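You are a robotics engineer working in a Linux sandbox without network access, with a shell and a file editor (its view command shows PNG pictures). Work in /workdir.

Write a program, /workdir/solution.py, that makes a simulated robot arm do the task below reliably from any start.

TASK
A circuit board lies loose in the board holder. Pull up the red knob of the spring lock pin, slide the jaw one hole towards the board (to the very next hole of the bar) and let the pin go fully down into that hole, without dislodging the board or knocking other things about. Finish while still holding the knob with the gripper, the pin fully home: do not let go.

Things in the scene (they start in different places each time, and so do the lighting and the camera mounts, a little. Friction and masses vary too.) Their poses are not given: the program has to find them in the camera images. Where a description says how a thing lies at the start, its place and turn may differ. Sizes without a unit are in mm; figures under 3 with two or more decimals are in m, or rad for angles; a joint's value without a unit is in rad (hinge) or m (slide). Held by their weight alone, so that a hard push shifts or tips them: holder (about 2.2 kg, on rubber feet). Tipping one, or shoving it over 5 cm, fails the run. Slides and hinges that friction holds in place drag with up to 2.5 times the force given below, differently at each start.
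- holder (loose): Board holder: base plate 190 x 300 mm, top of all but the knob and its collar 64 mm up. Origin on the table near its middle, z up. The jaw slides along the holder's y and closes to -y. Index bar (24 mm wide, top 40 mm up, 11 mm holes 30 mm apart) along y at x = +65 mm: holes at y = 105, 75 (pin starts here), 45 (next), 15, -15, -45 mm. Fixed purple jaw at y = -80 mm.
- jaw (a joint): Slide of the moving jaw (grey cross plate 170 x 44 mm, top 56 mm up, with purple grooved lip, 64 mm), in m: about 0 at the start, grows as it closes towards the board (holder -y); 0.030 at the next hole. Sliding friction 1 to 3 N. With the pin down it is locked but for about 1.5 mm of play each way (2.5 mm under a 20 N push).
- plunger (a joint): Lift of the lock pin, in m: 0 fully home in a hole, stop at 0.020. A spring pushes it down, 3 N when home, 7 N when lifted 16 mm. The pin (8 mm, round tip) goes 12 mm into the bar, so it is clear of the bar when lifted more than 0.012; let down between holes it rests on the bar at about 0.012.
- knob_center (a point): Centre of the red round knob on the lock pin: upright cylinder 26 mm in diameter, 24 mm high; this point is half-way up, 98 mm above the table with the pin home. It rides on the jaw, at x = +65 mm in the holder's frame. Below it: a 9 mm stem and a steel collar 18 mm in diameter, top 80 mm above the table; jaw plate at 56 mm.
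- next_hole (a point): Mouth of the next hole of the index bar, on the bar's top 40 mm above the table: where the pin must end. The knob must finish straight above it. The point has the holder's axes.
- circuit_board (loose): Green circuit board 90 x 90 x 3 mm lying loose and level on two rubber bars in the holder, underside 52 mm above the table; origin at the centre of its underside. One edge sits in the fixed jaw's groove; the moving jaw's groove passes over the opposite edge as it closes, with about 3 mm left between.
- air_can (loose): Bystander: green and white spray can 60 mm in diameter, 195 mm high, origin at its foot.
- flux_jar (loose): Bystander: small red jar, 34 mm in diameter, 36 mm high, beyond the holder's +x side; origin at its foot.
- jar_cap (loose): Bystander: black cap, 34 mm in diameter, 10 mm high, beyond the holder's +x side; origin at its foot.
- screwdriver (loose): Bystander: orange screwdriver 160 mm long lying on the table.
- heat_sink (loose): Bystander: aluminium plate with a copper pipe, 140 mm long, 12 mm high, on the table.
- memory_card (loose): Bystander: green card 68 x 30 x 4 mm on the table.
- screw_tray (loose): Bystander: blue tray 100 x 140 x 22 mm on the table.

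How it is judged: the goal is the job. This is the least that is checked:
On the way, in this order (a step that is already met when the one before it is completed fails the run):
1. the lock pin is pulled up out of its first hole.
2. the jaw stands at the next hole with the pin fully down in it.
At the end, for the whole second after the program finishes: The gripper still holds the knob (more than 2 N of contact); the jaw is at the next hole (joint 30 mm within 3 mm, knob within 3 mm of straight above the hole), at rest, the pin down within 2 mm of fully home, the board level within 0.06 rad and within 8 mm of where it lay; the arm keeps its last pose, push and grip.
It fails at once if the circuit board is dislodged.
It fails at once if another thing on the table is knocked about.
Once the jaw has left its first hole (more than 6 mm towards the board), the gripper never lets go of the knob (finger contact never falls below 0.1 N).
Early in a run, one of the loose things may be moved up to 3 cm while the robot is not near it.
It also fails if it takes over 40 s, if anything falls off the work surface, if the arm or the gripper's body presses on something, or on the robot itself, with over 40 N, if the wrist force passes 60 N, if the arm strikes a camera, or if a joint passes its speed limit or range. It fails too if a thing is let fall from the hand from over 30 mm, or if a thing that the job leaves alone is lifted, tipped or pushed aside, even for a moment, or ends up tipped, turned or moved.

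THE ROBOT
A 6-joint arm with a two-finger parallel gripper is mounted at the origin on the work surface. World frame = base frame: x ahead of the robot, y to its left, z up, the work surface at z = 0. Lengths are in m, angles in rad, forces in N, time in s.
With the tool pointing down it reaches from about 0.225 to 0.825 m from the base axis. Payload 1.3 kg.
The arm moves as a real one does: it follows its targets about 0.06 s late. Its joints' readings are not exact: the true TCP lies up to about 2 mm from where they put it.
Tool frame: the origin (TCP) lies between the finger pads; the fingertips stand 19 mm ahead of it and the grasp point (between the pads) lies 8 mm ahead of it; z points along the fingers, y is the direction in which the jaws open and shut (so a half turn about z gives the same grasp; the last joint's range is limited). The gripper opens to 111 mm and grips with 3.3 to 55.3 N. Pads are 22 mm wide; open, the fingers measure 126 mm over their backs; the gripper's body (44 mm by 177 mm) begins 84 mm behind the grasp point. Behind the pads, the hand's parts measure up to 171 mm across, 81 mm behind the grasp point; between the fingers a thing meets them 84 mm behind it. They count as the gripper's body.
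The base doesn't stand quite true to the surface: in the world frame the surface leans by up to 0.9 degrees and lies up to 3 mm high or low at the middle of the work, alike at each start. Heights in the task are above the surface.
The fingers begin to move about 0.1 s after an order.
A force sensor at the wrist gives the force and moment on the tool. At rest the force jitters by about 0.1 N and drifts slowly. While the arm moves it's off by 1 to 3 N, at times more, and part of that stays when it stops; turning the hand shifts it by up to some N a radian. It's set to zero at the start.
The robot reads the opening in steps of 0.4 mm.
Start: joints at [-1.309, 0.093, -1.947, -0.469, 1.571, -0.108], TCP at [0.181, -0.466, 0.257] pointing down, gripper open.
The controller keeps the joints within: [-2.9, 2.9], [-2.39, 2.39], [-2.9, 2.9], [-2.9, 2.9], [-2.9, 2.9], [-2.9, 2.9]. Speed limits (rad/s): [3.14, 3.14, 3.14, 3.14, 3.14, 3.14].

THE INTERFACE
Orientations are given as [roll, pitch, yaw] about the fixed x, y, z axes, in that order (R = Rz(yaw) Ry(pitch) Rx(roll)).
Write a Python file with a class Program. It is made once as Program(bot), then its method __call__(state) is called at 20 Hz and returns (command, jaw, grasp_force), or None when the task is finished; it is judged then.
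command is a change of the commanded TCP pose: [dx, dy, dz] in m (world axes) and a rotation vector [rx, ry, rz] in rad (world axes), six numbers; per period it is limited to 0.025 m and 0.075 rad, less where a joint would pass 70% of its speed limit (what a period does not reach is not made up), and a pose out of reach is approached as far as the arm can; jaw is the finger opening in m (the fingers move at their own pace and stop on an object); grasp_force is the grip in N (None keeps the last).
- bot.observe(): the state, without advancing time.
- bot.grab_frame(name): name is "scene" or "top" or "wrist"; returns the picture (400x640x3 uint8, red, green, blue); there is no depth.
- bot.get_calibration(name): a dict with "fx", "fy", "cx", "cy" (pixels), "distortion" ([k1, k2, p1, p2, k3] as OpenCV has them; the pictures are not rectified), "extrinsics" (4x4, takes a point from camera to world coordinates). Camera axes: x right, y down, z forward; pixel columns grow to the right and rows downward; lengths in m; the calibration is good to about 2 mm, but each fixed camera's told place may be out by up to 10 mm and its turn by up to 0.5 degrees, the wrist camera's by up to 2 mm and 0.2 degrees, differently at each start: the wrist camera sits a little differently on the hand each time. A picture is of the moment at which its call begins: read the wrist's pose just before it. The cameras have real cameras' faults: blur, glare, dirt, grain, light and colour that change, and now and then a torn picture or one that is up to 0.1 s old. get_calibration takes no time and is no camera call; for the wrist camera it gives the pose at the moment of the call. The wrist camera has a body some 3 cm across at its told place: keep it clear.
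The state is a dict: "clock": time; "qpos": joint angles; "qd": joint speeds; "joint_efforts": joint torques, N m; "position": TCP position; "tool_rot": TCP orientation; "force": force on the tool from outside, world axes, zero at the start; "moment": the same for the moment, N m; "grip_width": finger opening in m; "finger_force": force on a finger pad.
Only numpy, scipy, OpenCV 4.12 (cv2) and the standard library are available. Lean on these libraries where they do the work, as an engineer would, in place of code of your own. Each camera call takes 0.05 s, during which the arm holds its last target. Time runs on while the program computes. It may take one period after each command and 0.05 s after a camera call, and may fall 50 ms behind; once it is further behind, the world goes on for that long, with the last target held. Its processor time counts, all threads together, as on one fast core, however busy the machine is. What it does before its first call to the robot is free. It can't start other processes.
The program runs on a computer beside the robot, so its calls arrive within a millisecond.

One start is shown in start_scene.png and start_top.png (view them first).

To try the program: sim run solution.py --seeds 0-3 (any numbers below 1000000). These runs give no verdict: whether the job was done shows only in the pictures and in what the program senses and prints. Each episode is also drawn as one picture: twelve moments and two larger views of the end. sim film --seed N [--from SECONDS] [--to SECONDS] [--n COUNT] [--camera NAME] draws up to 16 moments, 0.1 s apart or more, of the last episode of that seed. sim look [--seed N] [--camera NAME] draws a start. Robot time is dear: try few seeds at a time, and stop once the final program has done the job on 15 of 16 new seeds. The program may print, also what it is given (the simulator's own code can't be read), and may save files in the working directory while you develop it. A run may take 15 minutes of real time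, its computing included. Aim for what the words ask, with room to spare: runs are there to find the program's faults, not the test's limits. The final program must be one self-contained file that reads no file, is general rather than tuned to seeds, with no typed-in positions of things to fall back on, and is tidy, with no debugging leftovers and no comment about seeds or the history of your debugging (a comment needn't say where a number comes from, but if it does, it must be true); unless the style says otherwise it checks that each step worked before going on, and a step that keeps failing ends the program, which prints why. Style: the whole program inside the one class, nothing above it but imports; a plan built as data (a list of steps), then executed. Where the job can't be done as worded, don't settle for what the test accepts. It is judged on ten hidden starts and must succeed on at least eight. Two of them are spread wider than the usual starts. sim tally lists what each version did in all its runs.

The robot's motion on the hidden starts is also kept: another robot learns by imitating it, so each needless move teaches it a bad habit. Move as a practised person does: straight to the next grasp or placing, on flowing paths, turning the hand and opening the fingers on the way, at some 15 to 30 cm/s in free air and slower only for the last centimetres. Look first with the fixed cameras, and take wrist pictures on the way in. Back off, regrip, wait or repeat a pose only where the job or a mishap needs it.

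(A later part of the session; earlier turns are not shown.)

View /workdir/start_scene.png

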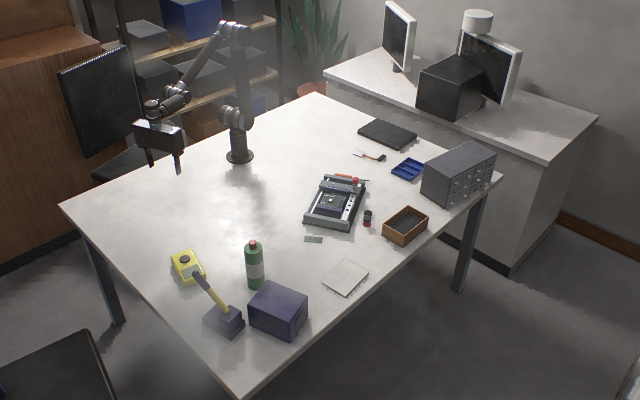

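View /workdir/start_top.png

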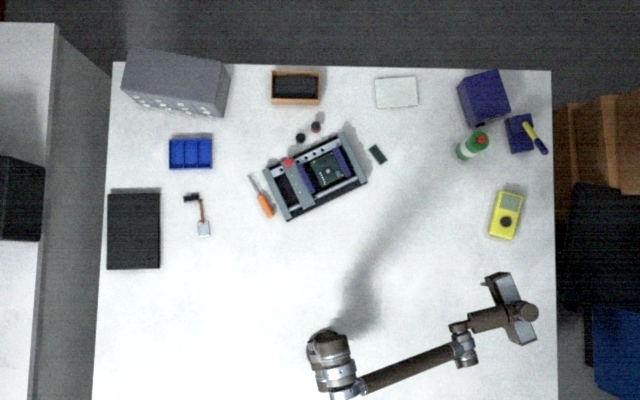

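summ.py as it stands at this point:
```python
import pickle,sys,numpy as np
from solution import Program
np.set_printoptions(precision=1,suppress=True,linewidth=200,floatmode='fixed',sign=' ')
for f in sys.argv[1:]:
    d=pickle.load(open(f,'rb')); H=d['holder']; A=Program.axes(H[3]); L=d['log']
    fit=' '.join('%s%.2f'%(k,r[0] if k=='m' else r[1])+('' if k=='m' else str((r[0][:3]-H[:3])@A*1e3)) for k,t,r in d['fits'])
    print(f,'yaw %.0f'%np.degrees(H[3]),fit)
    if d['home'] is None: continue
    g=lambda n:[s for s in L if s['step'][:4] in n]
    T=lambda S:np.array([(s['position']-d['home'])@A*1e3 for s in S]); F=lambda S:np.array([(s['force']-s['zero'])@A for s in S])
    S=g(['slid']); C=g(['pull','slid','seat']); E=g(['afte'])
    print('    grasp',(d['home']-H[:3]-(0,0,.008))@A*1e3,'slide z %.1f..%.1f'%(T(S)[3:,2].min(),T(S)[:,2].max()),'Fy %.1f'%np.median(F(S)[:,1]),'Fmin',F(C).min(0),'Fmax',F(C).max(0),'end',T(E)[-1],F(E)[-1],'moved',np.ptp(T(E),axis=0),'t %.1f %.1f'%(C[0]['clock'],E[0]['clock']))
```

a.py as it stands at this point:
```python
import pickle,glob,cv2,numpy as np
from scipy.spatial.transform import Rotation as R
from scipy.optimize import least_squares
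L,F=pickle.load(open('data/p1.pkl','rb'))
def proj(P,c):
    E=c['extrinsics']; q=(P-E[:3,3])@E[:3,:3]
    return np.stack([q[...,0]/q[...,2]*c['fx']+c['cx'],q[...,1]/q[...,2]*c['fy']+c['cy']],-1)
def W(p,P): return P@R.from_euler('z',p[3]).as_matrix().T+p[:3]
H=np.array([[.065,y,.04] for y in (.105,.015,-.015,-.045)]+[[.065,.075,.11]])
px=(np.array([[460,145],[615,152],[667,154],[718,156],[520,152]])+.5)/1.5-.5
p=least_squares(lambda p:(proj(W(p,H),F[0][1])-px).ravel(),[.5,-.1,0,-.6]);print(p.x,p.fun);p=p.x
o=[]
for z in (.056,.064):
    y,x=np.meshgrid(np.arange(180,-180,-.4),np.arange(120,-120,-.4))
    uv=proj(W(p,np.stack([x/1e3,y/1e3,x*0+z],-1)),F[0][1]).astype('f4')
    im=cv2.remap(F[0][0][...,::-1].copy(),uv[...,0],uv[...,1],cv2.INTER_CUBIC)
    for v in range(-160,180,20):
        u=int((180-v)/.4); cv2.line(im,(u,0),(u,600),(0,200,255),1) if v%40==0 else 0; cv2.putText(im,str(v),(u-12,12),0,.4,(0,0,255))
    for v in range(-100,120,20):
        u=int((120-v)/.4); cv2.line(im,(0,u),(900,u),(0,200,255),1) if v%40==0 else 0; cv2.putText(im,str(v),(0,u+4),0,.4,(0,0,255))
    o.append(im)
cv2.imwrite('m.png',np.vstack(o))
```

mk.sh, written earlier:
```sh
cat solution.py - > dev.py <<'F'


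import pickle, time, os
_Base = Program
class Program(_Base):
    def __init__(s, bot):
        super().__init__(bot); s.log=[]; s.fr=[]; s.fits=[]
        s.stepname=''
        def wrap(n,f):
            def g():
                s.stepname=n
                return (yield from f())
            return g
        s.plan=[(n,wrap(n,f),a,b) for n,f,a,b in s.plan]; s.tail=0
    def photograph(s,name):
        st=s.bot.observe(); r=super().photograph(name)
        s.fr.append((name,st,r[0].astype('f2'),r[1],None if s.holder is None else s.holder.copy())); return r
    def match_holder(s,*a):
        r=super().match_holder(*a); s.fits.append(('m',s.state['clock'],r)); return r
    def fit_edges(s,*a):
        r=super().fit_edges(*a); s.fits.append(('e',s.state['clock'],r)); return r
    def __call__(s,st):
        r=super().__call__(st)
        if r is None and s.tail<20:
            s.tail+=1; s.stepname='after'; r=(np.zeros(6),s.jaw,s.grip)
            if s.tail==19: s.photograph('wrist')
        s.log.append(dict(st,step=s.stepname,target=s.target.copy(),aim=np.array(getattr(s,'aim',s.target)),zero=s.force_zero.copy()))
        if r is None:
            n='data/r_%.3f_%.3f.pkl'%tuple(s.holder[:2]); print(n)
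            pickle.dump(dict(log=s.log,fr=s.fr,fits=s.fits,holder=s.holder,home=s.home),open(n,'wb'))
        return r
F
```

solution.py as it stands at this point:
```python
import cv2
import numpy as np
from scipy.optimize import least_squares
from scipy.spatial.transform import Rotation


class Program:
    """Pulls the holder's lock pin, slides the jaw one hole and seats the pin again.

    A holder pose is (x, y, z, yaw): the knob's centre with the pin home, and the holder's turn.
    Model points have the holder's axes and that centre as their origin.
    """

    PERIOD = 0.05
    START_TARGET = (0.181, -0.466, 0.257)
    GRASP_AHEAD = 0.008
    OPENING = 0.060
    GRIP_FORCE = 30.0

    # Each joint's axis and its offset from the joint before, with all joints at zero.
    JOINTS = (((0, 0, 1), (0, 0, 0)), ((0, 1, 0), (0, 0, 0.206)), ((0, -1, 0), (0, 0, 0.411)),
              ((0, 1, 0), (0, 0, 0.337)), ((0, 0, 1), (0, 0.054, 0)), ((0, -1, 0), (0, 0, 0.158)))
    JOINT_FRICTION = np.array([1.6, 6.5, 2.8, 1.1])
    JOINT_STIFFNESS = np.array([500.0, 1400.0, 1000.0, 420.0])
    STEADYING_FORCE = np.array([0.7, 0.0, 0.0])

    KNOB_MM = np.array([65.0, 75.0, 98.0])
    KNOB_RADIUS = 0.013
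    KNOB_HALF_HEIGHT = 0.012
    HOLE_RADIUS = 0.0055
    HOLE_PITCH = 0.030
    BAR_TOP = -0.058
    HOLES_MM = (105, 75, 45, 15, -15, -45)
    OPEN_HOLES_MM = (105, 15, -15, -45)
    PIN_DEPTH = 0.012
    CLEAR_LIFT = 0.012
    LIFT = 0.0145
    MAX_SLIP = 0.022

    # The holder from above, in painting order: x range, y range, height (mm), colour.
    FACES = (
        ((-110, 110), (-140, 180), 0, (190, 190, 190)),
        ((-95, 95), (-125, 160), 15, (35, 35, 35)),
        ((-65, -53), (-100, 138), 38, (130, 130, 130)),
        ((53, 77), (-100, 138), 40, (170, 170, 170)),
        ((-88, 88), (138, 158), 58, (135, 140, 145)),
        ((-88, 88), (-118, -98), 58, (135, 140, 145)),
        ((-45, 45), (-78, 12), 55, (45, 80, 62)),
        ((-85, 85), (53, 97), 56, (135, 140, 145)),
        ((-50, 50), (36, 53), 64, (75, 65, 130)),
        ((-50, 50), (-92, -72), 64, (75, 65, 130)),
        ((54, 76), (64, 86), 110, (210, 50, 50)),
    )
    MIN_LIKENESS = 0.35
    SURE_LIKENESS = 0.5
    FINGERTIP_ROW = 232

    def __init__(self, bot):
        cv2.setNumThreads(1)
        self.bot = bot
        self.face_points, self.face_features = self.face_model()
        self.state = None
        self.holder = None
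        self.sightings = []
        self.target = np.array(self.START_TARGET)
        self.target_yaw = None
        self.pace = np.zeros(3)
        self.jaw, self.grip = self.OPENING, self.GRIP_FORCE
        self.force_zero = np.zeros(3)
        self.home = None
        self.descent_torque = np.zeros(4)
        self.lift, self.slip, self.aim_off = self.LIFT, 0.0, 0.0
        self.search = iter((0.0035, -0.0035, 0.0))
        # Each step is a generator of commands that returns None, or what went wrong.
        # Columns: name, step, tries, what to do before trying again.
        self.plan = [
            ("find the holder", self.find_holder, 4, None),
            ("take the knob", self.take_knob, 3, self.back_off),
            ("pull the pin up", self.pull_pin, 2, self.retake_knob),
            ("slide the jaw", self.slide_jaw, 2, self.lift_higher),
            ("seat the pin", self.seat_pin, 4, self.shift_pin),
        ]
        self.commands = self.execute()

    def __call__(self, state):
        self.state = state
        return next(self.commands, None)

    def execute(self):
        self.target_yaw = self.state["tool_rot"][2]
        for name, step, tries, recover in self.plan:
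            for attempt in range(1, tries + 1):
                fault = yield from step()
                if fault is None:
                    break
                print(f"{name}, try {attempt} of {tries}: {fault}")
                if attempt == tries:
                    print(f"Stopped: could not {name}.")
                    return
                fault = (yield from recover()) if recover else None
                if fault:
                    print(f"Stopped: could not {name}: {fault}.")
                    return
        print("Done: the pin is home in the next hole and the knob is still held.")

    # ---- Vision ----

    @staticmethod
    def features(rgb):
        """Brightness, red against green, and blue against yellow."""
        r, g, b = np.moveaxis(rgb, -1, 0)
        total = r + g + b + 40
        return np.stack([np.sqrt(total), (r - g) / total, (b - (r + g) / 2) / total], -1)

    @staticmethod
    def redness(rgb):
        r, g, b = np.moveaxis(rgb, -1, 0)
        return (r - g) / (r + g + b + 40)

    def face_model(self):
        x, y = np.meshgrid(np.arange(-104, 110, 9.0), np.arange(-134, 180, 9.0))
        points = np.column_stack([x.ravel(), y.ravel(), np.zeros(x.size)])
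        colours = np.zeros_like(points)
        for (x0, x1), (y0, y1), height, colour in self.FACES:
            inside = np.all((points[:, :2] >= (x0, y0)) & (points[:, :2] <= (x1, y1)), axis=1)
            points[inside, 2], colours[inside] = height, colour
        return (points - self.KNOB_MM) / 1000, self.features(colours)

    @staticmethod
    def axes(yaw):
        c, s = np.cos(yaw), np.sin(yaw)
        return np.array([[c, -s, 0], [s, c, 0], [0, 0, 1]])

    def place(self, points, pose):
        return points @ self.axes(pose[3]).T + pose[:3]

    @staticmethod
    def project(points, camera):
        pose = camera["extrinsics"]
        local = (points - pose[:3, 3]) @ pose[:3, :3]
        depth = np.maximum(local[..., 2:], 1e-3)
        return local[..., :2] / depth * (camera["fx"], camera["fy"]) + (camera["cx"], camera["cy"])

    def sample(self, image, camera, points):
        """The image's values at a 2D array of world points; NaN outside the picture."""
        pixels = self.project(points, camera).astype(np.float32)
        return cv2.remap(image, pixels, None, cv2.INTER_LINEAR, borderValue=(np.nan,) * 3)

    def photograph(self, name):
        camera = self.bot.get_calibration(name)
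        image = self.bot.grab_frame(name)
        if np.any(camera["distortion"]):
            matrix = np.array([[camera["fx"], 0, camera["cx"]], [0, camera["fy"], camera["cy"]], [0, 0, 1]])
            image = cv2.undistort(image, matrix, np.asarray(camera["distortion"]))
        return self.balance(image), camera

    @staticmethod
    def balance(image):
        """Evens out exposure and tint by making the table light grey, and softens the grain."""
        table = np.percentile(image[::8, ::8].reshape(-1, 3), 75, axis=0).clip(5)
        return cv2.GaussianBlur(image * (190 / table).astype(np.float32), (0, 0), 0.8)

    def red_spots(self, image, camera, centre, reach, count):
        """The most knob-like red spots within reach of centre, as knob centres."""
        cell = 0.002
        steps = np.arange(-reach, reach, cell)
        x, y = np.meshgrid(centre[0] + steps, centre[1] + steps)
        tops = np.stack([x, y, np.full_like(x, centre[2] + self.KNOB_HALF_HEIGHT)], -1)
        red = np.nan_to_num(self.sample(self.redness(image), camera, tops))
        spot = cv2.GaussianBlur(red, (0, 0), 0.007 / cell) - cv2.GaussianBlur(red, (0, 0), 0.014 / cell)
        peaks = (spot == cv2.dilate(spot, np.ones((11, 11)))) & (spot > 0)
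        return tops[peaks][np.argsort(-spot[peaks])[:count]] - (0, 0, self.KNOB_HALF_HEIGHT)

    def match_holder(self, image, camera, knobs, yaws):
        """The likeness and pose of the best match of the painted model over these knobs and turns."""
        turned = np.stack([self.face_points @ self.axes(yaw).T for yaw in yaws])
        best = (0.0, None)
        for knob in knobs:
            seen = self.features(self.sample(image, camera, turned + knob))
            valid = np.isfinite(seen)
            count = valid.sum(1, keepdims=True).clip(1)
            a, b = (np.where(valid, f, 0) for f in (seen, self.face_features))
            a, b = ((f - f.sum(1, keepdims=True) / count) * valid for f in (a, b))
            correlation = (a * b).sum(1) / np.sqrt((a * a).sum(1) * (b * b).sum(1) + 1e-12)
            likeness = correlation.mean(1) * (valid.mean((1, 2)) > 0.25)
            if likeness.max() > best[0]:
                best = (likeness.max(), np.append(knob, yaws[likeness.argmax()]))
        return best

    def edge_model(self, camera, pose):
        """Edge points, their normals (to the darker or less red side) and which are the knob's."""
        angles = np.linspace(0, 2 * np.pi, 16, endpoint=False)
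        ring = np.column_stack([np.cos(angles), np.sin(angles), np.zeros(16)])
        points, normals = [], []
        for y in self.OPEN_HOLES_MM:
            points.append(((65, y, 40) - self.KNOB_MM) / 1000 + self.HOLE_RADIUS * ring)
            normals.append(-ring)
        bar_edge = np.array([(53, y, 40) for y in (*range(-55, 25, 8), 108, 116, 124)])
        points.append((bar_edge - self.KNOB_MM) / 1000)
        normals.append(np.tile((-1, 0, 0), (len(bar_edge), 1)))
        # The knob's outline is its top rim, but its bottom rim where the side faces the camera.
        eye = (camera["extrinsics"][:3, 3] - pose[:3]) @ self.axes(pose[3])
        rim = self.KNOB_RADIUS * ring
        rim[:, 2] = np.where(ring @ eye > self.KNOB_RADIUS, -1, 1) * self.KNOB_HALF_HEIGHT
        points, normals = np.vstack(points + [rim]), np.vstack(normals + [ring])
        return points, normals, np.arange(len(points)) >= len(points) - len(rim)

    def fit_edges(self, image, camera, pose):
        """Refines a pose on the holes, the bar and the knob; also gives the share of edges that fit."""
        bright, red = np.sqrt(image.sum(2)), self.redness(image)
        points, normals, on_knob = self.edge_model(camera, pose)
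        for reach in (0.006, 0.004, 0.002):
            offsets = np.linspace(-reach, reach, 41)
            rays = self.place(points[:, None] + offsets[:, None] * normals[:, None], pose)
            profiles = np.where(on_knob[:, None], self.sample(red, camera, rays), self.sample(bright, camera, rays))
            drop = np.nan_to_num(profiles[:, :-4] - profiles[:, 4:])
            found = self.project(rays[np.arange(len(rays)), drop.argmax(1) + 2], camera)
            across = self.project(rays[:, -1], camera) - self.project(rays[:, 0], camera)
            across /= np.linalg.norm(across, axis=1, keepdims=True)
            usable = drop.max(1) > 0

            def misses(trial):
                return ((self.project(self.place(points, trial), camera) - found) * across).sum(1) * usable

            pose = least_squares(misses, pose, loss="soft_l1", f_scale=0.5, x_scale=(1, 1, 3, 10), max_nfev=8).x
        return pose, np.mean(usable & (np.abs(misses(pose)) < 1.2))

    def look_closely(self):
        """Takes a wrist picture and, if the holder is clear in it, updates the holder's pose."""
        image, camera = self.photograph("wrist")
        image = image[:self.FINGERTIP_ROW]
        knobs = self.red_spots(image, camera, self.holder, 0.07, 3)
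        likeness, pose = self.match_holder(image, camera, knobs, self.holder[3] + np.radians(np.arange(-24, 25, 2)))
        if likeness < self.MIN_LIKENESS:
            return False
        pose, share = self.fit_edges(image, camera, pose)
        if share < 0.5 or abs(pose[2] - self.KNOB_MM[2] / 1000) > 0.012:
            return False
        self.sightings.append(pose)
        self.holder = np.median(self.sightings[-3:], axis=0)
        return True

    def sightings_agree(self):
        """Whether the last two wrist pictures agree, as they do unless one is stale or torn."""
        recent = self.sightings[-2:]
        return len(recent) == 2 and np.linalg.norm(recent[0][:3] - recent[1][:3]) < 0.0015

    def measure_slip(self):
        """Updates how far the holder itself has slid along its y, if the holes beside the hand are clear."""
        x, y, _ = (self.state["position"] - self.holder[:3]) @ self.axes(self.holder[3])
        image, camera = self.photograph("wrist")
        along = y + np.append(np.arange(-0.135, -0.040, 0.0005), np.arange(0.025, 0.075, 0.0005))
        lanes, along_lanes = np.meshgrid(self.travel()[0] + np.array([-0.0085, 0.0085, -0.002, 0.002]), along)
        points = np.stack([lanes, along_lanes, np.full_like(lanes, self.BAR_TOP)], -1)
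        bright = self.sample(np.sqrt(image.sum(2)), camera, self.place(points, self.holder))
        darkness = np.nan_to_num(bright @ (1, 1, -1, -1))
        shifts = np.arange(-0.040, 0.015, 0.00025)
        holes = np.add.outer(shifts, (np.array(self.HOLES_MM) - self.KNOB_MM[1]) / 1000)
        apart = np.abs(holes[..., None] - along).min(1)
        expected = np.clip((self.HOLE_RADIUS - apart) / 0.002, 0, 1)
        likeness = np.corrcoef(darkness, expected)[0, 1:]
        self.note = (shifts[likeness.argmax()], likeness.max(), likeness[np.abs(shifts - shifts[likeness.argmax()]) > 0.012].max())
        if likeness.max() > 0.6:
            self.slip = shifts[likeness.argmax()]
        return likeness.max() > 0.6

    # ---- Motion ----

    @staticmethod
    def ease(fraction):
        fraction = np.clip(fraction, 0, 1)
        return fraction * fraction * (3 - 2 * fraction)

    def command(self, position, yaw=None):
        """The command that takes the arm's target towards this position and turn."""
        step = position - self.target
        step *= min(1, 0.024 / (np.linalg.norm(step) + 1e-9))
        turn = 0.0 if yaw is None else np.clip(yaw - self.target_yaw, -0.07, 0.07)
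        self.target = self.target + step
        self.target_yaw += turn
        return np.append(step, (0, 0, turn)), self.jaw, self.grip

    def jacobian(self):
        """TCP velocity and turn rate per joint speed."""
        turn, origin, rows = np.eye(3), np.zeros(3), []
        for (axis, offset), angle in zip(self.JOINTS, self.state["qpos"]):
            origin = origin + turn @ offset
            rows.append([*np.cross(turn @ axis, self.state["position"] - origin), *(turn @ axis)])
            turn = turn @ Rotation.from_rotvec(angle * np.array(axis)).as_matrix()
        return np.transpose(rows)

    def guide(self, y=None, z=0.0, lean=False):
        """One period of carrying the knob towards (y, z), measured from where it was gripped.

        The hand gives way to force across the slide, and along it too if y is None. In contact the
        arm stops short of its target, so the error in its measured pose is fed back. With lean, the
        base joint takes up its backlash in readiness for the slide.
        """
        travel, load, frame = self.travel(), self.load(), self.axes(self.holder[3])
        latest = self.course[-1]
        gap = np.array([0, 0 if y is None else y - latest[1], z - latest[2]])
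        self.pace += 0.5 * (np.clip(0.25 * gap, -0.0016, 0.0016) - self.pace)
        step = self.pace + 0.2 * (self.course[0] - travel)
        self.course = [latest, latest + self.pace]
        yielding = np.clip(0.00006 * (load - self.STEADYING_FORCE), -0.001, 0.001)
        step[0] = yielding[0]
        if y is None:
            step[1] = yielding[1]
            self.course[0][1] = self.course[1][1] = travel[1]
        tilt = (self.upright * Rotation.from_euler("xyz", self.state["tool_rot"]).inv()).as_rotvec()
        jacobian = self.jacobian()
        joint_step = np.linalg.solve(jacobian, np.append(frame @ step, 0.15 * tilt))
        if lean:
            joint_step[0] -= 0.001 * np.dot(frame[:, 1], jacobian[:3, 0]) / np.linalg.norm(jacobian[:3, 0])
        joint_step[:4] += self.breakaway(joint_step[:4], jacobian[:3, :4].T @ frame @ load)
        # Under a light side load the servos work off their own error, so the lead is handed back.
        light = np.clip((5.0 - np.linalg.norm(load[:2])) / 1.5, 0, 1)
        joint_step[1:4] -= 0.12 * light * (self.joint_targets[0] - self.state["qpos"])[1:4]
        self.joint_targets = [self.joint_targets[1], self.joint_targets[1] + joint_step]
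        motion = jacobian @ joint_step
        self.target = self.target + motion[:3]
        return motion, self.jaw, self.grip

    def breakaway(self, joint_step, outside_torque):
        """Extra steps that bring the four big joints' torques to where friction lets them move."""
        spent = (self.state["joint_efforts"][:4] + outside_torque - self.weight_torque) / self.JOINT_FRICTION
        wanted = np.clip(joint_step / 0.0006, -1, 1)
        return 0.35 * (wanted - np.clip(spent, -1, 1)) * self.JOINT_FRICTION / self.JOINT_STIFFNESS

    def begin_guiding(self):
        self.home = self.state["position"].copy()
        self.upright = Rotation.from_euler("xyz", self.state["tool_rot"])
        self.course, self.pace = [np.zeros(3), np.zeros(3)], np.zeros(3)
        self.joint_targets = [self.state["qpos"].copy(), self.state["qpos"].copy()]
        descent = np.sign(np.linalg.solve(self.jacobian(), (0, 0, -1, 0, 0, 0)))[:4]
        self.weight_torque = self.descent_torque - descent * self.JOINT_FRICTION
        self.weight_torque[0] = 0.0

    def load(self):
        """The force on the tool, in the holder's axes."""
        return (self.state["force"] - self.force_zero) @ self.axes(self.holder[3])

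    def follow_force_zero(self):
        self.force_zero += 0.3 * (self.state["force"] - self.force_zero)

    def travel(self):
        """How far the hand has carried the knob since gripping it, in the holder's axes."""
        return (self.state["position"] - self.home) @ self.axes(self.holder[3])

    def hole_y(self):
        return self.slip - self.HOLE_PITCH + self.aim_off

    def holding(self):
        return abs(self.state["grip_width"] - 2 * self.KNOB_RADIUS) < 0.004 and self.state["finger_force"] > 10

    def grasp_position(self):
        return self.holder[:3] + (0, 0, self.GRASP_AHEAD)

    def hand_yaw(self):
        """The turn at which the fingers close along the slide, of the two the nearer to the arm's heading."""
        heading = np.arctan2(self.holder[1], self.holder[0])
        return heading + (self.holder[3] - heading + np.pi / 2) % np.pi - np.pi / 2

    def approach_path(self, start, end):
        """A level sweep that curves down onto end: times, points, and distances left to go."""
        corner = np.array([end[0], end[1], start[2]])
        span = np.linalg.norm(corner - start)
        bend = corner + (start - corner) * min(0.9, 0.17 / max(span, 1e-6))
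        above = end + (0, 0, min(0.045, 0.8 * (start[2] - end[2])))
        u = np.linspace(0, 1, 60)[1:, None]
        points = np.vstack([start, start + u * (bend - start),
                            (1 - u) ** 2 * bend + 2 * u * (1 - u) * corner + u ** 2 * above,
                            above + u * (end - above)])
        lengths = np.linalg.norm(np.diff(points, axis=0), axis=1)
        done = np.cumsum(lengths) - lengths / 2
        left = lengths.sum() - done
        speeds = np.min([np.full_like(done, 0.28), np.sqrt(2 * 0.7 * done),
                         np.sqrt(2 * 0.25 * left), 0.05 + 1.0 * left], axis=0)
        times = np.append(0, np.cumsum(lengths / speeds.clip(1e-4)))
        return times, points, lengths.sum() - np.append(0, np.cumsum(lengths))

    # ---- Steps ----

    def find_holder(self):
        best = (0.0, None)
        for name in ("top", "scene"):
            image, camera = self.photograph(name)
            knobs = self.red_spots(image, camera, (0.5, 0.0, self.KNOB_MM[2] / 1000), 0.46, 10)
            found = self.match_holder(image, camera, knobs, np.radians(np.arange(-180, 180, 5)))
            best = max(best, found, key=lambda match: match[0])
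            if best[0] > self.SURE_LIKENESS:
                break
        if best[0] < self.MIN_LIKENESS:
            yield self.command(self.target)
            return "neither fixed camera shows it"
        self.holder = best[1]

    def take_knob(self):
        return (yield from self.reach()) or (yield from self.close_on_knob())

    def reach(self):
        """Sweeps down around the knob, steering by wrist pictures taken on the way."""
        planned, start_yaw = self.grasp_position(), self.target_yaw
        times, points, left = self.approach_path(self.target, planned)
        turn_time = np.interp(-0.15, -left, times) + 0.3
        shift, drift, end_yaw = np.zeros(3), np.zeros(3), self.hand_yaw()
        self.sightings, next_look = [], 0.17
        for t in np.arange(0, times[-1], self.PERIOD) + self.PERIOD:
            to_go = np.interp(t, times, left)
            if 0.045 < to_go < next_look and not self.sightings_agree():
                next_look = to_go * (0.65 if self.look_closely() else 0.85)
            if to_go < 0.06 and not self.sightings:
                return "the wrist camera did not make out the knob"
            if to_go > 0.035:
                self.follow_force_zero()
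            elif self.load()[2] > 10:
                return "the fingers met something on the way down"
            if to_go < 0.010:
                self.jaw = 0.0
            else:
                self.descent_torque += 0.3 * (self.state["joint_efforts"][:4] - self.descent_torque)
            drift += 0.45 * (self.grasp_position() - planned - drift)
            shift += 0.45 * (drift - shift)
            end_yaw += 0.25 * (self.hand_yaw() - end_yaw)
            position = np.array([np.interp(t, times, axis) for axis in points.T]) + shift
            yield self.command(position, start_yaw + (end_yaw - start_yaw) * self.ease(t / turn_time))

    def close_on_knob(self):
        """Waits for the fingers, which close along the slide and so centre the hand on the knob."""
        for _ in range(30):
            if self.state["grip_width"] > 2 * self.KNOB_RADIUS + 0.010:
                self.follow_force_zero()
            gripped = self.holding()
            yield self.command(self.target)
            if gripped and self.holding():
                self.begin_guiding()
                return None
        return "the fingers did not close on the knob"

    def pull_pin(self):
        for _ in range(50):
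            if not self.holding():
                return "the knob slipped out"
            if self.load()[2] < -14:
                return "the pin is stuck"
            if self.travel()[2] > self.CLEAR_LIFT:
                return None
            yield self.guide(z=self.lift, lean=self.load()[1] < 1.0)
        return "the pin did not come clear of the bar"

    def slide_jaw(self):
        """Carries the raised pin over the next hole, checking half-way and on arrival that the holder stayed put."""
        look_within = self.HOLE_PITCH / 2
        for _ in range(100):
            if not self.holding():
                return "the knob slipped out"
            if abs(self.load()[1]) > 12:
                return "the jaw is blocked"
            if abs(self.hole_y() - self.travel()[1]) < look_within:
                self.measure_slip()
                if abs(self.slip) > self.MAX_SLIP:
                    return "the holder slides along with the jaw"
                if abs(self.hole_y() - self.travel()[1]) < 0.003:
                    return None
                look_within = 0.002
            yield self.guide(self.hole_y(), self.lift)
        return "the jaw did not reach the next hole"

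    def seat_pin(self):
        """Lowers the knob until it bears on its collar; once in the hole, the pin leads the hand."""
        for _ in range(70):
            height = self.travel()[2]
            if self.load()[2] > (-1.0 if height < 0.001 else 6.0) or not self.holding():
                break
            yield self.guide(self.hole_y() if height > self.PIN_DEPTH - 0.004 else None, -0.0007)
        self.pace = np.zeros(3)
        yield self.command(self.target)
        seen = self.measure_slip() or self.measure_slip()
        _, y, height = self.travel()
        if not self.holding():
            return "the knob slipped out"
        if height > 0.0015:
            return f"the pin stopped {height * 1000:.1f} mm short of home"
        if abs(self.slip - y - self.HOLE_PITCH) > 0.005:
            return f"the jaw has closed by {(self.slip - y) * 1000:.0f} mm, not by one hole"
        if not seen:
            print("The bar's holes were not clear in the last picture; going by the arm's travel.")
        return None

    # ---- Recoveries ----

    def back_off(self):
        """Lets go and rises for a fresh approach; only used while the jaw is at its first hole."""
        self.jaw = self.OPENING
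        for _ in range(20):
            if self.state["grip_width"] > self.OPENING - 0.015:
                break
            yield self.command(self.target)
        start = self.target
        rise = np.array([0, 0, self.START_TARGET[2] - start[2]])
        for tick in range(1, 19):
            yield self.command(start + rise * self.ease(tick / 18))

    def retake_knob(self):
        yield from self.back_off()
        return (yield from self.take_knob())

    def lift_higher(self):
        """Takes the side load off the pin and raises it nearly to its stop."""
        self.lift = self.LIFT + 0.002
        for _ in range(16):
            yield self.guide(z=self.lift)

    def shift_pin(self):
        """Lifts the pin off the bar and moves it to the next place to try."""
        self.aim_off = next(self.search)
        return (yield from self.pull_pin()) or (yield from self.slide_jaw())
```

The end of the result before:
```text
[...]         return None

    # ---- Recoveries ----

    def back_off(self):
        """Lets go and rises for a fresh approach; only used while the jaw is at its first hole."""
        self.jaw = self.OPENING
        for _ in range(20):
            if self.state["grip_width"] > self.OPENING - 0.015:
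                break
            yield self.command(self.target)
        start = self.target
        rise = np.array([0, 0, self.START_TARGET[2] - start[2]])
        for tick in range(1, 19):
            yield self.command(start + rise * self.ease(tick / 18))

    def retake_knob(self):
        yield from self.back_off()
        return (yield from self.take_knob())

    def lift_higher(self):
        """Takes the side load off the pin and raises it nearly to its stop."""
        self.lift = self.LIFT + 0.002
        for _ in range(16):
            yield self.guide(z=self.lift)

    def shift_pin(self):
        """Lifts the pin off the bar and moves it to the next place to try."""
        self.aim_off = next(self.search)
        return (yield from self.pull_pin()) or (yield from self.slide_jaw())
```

```bash
cd /workdir; python3 - <<'E'
s=open('solution.py').read()
def rep(a,b):
    global s
    assert s.count(a)==1,(s.count(a),a); s=s.replace(a,b)
def between(a,b,new):
    global s
    i=s.index(a); j=s.index(b,i); s=s[:i]+new+s[j:]
between("    def __init__","        # Each step is a gen",'''    def __init__(self, bot):
        cv2.setNumThreads(1)
        self.bot = bot
        self.face_points, self.face_features = self.face_model()
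        self.state = None

        # What is known of the holder: its pose, and how far it has slid since the knob was gripped.
        self.holder, self.sightings = None, []
        self.slip, self.slip_seen_at = 0.0, 0.0

        # What has been commanded so far.
        self.target, self.target_yaw, self.target_tilt = np.array(self.START_TARGET), None, np.zeros(3)
        self.jaw = self.OPENING

        # Sensor baselines, taken on the way down to the knob.
        self.force_zero, self.descent_torque, self.weight_torque = np.zeros(3), np.zeros(4), np.zeros(4)

        # Carrying the knob: the pose it was gripped in, and the last two points of its intended course.
        self.home, self.upright = None, None
        self.course, self.pace, self.joint_targets = None, None, None
        self.lift, self.aim_off = self.LIFT, 0.0
        self.search = iter((0.0035, -0.0035, 0.0))

''')
s=s.replace("self.jaw, self.grip\n","self.jaw, self.GRIP_FORCE\n")
between("    def measure_slip","    # ---- Motion",'''    def measure_slip(self, ignore_below=0.0):
        """Updates how far the holder itself has slid along its y; False if the bar's holes are unclear."""
        across, travelled, _ = self.travel()
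        hand_y = (self.state["position"] - self.holder[:3]) @ self.axes(self.holder[3])[:, 1]
        image, camera = self.photograph("wrist")
        # Two lanes beside the holes and two through them, without the stretch that the jaw hides.
        along = hand_y + np.append(np.arange(-0.135, -0.040, 0.0005), np.arange(0.025, 0.075, 0.0005))
        x, y = np.meshgrid(across + np.array([-0.0085, 0.0085, -0.002, 0.002]), along)
        lanes = self.place(np.stack([x, y, np.full_like(x, self.BAR_TOP)], -1), self.holder)
        darkness = np.nan_to_num(self.sample(np.sqrt(image.sum(2)), camera, lanes) @ (1, 1, -1, -1))
        # The holder cannot have moved much farther than the hand has since the last look.
        reach = abs(travelled - self.slip_seen_at) + 0.005
        slips = self.slip + np.arange(-reach, reach, 0.00025)
        holes = np.add.outer(slips, (np.array(self.HOLES_MM) - self.KNOB_MM[1]) / 1000)
        apart = np.abs(holes[..., None] - along).min(1)
        likeness = np.corrcoef(darkness, np.clip((self.HOLE_RADIUS - apart) / 0.002, 0, 1))[0, 1:]
        if not likeness.max() > 0.6:
            return False
        slip, self.slip_seen_at = slips[likeness.argmax()], travelled
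        if abs(slip - self.slip) > ignore_below:
            self.slip = slip
        return True

''')
rep('''        self.target = self.target + motion[:3]
''','''        self.target = self.target + motion[:3]
        self.target_tilt += motion[3:]
''')
rep('''        self.course, self.pace = [np.zeros(3), np.zeros(3)], np.zeros(3)
''','')
rep('''    def begin_guiding(self):
''','''    def begin_guiding(self):
        """Notes the gripping pose, and the joint torques that only carry the arm's weight."""
''')
rep('''    def pull_pin(self):
''','''    def pull_pin(self):
        self.course, self.pace = [self.travel(), self.travel()], np.zeros(3)
''')
rep("yield self.guide(z=self.lift, lean","yield self.guide(z=self.lift + 0.001, lean")
rep("CLEAR_LIFT = 0.012\n    LIFT = 0.0145","CLEAR_LIFT = 0.013\n    LIFT = 0.015")
between("    def slide_jaw","        if not self.holding():\n            return \"the knob slipped out\"\n        if height >",'''    def slide_jaw(self):
        """Carries the raised pin over the next hole, looking half-way and on arrival for holder slip."""
        past_half_way = False
        for _ in range(100):
            if not self.holding():
                return "the knob slipped out"
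            if abs(self.load()[1]) > 12:
                return "the jaw is blocked"
            if self.gap_to_hole() < 0.002:
                self.measure_slip()
                if self.gap_to_hole() < 0.003:
                    return None
            elif self.gap_to_hole() < self.HOLE_PITCH / 2 and not past_half_way:
                past_half_way = True
                self.measure_slip(ignore_below=0.003)
            if abs(self.slip) > self.MAX_SLIP:
                return "the holder slides along with the jaw"
            yield self.guide(self.hole_y(), self.lift)
        return "the jaw did not reach the next hole"

    def seat_pin(self):
        """Lowers the knob until it stops on its collar; once in the hole, the pin leads the hand."""
        height = np.inf
        for _ in range(60):
            before, height = height, self.travel()[2]
            landed = height < self.HOME_WITHIN and (before - height < 0.0001 or self.load()[2] > 0)
            if landed or self.load()[2] > 6 or not self.holding():
                break
            yield self.guide(self.hole_y() if height > self.PIN_DEPTH - 0.004 else None, -0.001)
        yield self.command(self.target)
        seen = self.measure_slip() or self.measure_slip()
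        _, y, height = self.travel()
''')
rep("        if height > 0.0015:","        if height > self.HOME_WITHIN:")
rep("    MAX_SLIP =","    HOME_WITHIN = 0.0012\n    MAX_SLIP =")
rep('''    def holding(self):''','''    def gap_to_hole(self):
        return abs(self.hole_y() - self.travel()[1])

    def holding(self):''')
rep('''        start = self.target
        rise =''','''        start, tilt, self.target_tilt = self.target, self.target_tilt, np.zeros(3)
        rise =''')
rep('''            yield self.command(start + rise * self.ease(tick / 18))
''','''            motion, jaw, force = self.command(start + rise * self.ease(tick / 18))
            yield motion - np.append(np.zeros(3), tilt / 18), jaw, force
''')
rep('''        lengths = np.linalg.norm(np.diff''','''        radii = np.linalg.norm(points[:, :2], axis=1, keepdims=True)
        points[:, :2] *= np.maximum(1, min(self.BASE_CLEARANCE, radii[-1, 0]) / radii)
        lengths = np.linalg.norm(np.diff''')
rep("    GRASP_AHEAD =","    BASE_CLEARANCE = 0.27\n    GRASP_AHEAD =")
rep("raises it nearly to its stop","raises it a little more")
rep("    STEADYING_FORCE =","    # Drawing the knob slightly towards the holder's middle keeps the holder from swivelling.\n    STEADYING_FORCE =")
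rep("    FINGERTIP_ROW = 232","    FINGERTIP_ROW = 232  # The fingers fill the wrist picture from about here down.")
rep("    JOINT_FRICTION =","    # Friction (N m) and servo stiffness (N m/rad) of the first four joints.\n    JOINT_FRICTION =")
open('solution.py','w').write(s)
m=open('mk.sh').read()
i=m.index("    def measure_slip"); j=m.index("    def fit_edges")
m=m[:i]+"    def measure_slip(s,**k):\n        r=super().measure_slip(**k); print('slip',r,'%.1f'%(s.slip*1e3),'at',(s.travel()*1e3).round(1)); return r\n"+m[j:]
m=m.replace("s.grip","s.GRIP_FORCE")
open('mk.sh','w').write(m)
E
rm data/r_*; sh mk.sh; for s in 8 18 21 39 46; do sim run dev.py --seeds $s | grep -v -e '^1 run' -e printed; done; python3 summ.py data/r_*
```

```text
seed 8: ran (9.77 s, 0.17 s of it while the program computed)
  peaks (forces smoothed over 0.04 s; joint_speed as a share of its limit): {'wrist_N': 9.05, 'joint_speed': 0.29}
    slip True 0.0 at [  0.2 -16.   15.4]
    slip True 0.1 at [  0.4 -28.7  15.5]
    slip True 0.0 at [  0.3 -30.3  -0.1]
    Done: the pin is home in the next hole and the knob is still held.
    data/r_0.379_0.320.pkl
seed 8 drawn, picture: /workdir/pics/film_16_8.png
seed 18: ran (8.93 s, 0.08 s of it while the program computed)
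  peaks (forces smoothed over 0.04 s; joint_speed as a share of its limit): {'wrist_N': 10.37, 'joint_speed': 0.19}
    slip True 0.0 at [ -0.2 -16.1  15.7]
    slip True -1.1 at [  0.1 -28.7  15. ]
    slip True -1.0 at [  0.1 -30.6   0.3]
    Done: the pin is home in the next hole and the knob is still held.
    data/r_0.644_-0.062.pkl
seed 18 drawn, picture: /workdir/pics/film_17_18.png
seed 21: ran (8.87 s, 0.07 s of it while the program computed)
  peaks (forces smoothed over 0.04 s; joint_speed as a share of its limit): {'wrist_N': 9.5, 'joint_speed': 0.19}
    slip True 0.0 at [ -0.4 -15.5  15.1]
    slip True -2.0 at [ -0.2 -28.3  14.8]
    slip True -1.9 at [ -0.2 -30.7  15. ]
    slip True -1.6 at [ -0.2 -31.7   0.3]
    Done: the pin is home in the next hole and the knob is still held.
    data/r_0.586_-0.119.pkl
seed 21 drawn, picture: /workdir/pics/film_18_21.png
seed 39: ran (9.17 s, 0.07 s of it while the program computed)
  peaks (forces smoothed over 0.04 s; joint_speed as a share of its limit): {'wrist_N': 8.41, 'joint_speed': 0.24}
    slip True 0.0 at [  0.3 -15.4  15.3]
    slip True 0.3 at [  0.5 -29.1  14.7]
    slip True 0.3 at [  0.4 -30.    0.1]
    Done: the pin is home in the next hole and the knob is still held.
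    data/r_0.501_0.143.pkl
seed 39 drawn, picture: /workdir/pics/film_19_39.png
seed 46: ran (9.0 s, 0.15 s of it while the program computed)
  peaks (forces smoothed over 0.04 s; joint_speed as a share of its limit): {'wrist_N': 9.69, 'joint_speed': 0.19}
    slip True 0.0 at [ -0.4 -15.1  16.1]
    slip True 0.3 at [ -0.3 -28.   15.2]
    slip True 0.2 at [ -0.4 -30.1   0.2]
    Done: the pin is home in the next hole and the knob is still held.
    data/r_0.645_-0.113.pkl
seed 46 drawn, picture: /workdir/pics/film_20_46.png
data/r_0.379_0.320.pkl yaw 45 m0.36 m0.48 m0.64 e0.42[ 1.3 -1.1  0.3] m0.67 e0.54[ 0.8 -0.8  2.4] m0.69 e0.83[-0.4 -0.5  0.0] m0.57 e0.89[ 1.5  2.4 -7.8]
    grasp [-0.4 -0.5  0.7] slide z 14.5..15.8 Fy 3.1 Fmin [-3.5 -0.8 -7.9] Fmax [ 5.3  3.9  1.0] end [  0.3 -30.2  -0.1] [ 0.3 -2.4  0.5] moved [ 0.1  0.1  0.0] t 4.9 7.4
data/r_0.501_0.143.pkl yaw 6 m0.57 m0.65 e0.54[ 0.5 -0.0  0.5] m0.67 e0.84[-0.5  0.0 -0.5]
    grasp [-0.4  0.6  0.5] slide z 14.6..15.8 Fy 2.4 Fmin [-5.1  0.9 -7.5] Fmax [ 5.1  3.2  1.4] end [  0.5 -30.0  -0.0] [-6.3  0.8  4.5] moved [ 0.1  0.0  0.1] t 4.3 6.8
data/r_0.586_-0.119.pkl yaw -54 m0.67 m0.65 e0.76[ 0.3 -0.3  0.0] m0.59 e0.84[-2.3  4.9 -5.1] m0.52 e0.85[-0.6 -0.8  0.8]
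    grasp [-0.4  0.6  0.6] slide z 14.7..18.3 Fy 2.2 Fmin [-4.2 -1.8 -7.6] Fmax [ 5.9  5.3  1.0] end [ -0.2 -31.7   0.3] [-3.8 -2.0  1.2] moved [ 0.0  0.0  0.0] t 3.9 6.5
data/r_0.644_-0.062.pkl yaw -59 m0.66 m0.57 e0.83[ 0.9  0.9  2.0] m0.58 e0.84[-0.2  0.1  0.0] m0.43 e0.87[-0.3 -0.5 -0.7]
    grasp [-0.5  0.5  0.6] slide z 15.1..18.5 Fy 2.6 Fmin [-3.8 -1.3 -8.7] Fmax [ 4.4  6.2  0.1] end [  0.1 -30.3   0.2] [-4.7 -2.2  1.9] moved [ 0.0  0.3  0.0] t 4.2 6.5
data/r_0.645_-0.113.pkl yaw -8 m0.33 m0.51 m0.68 e0.59[ 1.4  0.1  2.6] m0.60 e0.82[ 0.0  0.0 -0.7] m0.53 e0.89[-0.0  0.2  0.0]
    grasp [-0.3 -0.6  0.4] slide z 14.8..16.4 Fy 3.5 Fmin [-3.6 -1.2 -8.5] Fmax [ 6.8  4.9 -0.2] end [ -0.5 -30.0   0.2] [ 2.5 -1.8 -3.4] moved [ 0.1  0.1  0.0] t 4.2 6.6
```

```bash
cd /workdir; python3 - <<'E'
s=open('solution.py').read()
def rep(a,b):
    global s
    assert s.count(a)==1,(s.count(a),a); s=s.replace(a,b)
rep('''            gripped = self.holding()
            yield self.command(self.target)
            if gripped and self.holding():
                self.begin_guiding()
                return None
''','''            gripped = self.holding()
            yield self.command(self.target)
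            if gripped and self.holding():
                self.begin_guiding()
                self.zero_slip()
                return None
''')
rep('''    # ---- Motion''','''    def zero_slip(self):
        """Corrects the holder's pose from a picture with the hand at rest, so that slip counts from here."""
        self.slip, self.slip_seen_at = 0.0, 0.0
        self.measure_slip(margin=0.010)
        self.holder[:3] += self.slip * self.axes(self.holder[3])[:, 1]
        self.slip = 0.0

    # ---- Motion''')
rep("def measure_slip(self, ignore_below=0.0)","def measure_slip(self, ignore_below=0.0, margin=0.005)")
rep("self.slip_seen_at) + 0.005","self.slip_seen_at) + margin")
rep("    LIFT = 0.015\n","    LIFT = 0.0145\n"); rep("self.lift + 0.001,","self.lift + 0.0015,")
open('solution.py','w').write(s)
E
rm data/r_*; sh mk.sh; cat dev.py - > fault.py <<'F'

_Dev = Program
class Program(_Dev):
    def __init__(s,bot):
        s.nreach=0; s.npull=0; super().__init__(bot); s.aim_off=0.007; s.search=iter((0.0,0.0,0.0))
    def reach(s):
        s.nreach+=1; return (yield from super().reach())
    def look_closely(s):
        return s.nreach>1 and super().look_closely()
    def pull_pin(s):
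        s.npull+=1; r=yield from super().pull_pin()
        return 'injected' if s.npull==1 else r
F
sim run fault.py --seeds 6; sim run dev.py --seeds 1;  python3 summ.py data/r_*
```

```text
seed 6: ran (15.18 s, 0.08 s of it while the program computed)
  peaks (forces smoothed over 0.04 s; joint_speed as a share of its limit): {'wrist_N': 20.65, 'joint_speed': 0.21}
  printed:
    take the knob, try 1 of 3: the wrist camera did not make out the knob
    slip True 0.0 at [0. 0. 0.]
    pull the pin up, try 1 of 2: injected
    slip True -1.2 at [0. 0. 0.]
    slip True 0.0 at [ 0.3 -8.7 15.9]
    slip True 0.0 at [  0.4 -21.9  15.1]
    slip True 0.1 at [  0.7 -23.6  10.7]
    seat the pin, try 1 of 4: the pin stopped 10.7 mm short of home
    slip True 0.1 at [  0.3 -23.6  13. ]
    slip True 0.4 at [  0.4 -28.2  14.3]
    slip True 0.4 at [  0.5 -31.    0. ]
    Done: the pin is home in the next hole and the knob is still held.
    data/r_0.540_-0.063.pkl
seed 6 drawn, picture: /workdir/pics/film_21_6.png
1 run
seed 1: ran (9.43 s, 0.08 s of it while the program computed)
  peaks (forces smoothed over 0.04 s; joint_speed as a share of its limit): {'wrist_N': 9.13, 'joint_speed': 0.23}
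  printed:
    slip True -0.2 at [0. 0. 0.]
    slip True 0.0 at [ -0.5 -15.7  16.2]
    slip True 0.4 at [ -0.4 -28.7  14.3]
    slip True 0.5 at [ -0.4 -31.1  -0.1]
    Done: the pin is home in the next hole and the knob is still held.
    data/r_0.536_0.146.pkl
seed 1 drawn, picture: /workdir/pics/film_22_1.png
1 run
data/r_0.536_0.146.pkl yaw 37 m0.71 m0.73 e0.80[ 1.1 -0.2 -3.0] m0.65 e0.88[-0.1  0.1  0.0] m0.54 e0.87[-0.4  0.5  1.1]
    grasp [-0.8 -1.6  0.7] slide z 13.6..16.6 Fy 3.5 Fmin [-3.9 -2.4 -7.2] Fmax [ 6.3  4.3  1.8] end [ -0.4 -31.2  -0.2] [-4.3  1.6  7.4] moved [ 0.0  0.1  0.1] t 4.5 7.0
data/r_0.540_-0.063.pkl yaw 3 m0.68 m0.67 e0.83[ 0.2  1.1  1.8] m0.64 e0.84[ 0.3  1.2  2.3] m0.60 e0.87[ 0.4  1.2  2.1] m0.61 e0.82[ 0.0  2.0 -4.6] m0.51 e0.82[-0.7  0.1  0.0]
    grasp [-0.4  1.2  0.5] slide z 14.5..16.1 Fy 3.9 Fmin [-17.0  -1.6  -7.7] Fmax [  7.1   6.8  12.8] end [  0.5 -30.9  -0.0] [-4.6  1.0  6.6] moved [ 0.0  0.1  0.1] t 5.4 12.8
```

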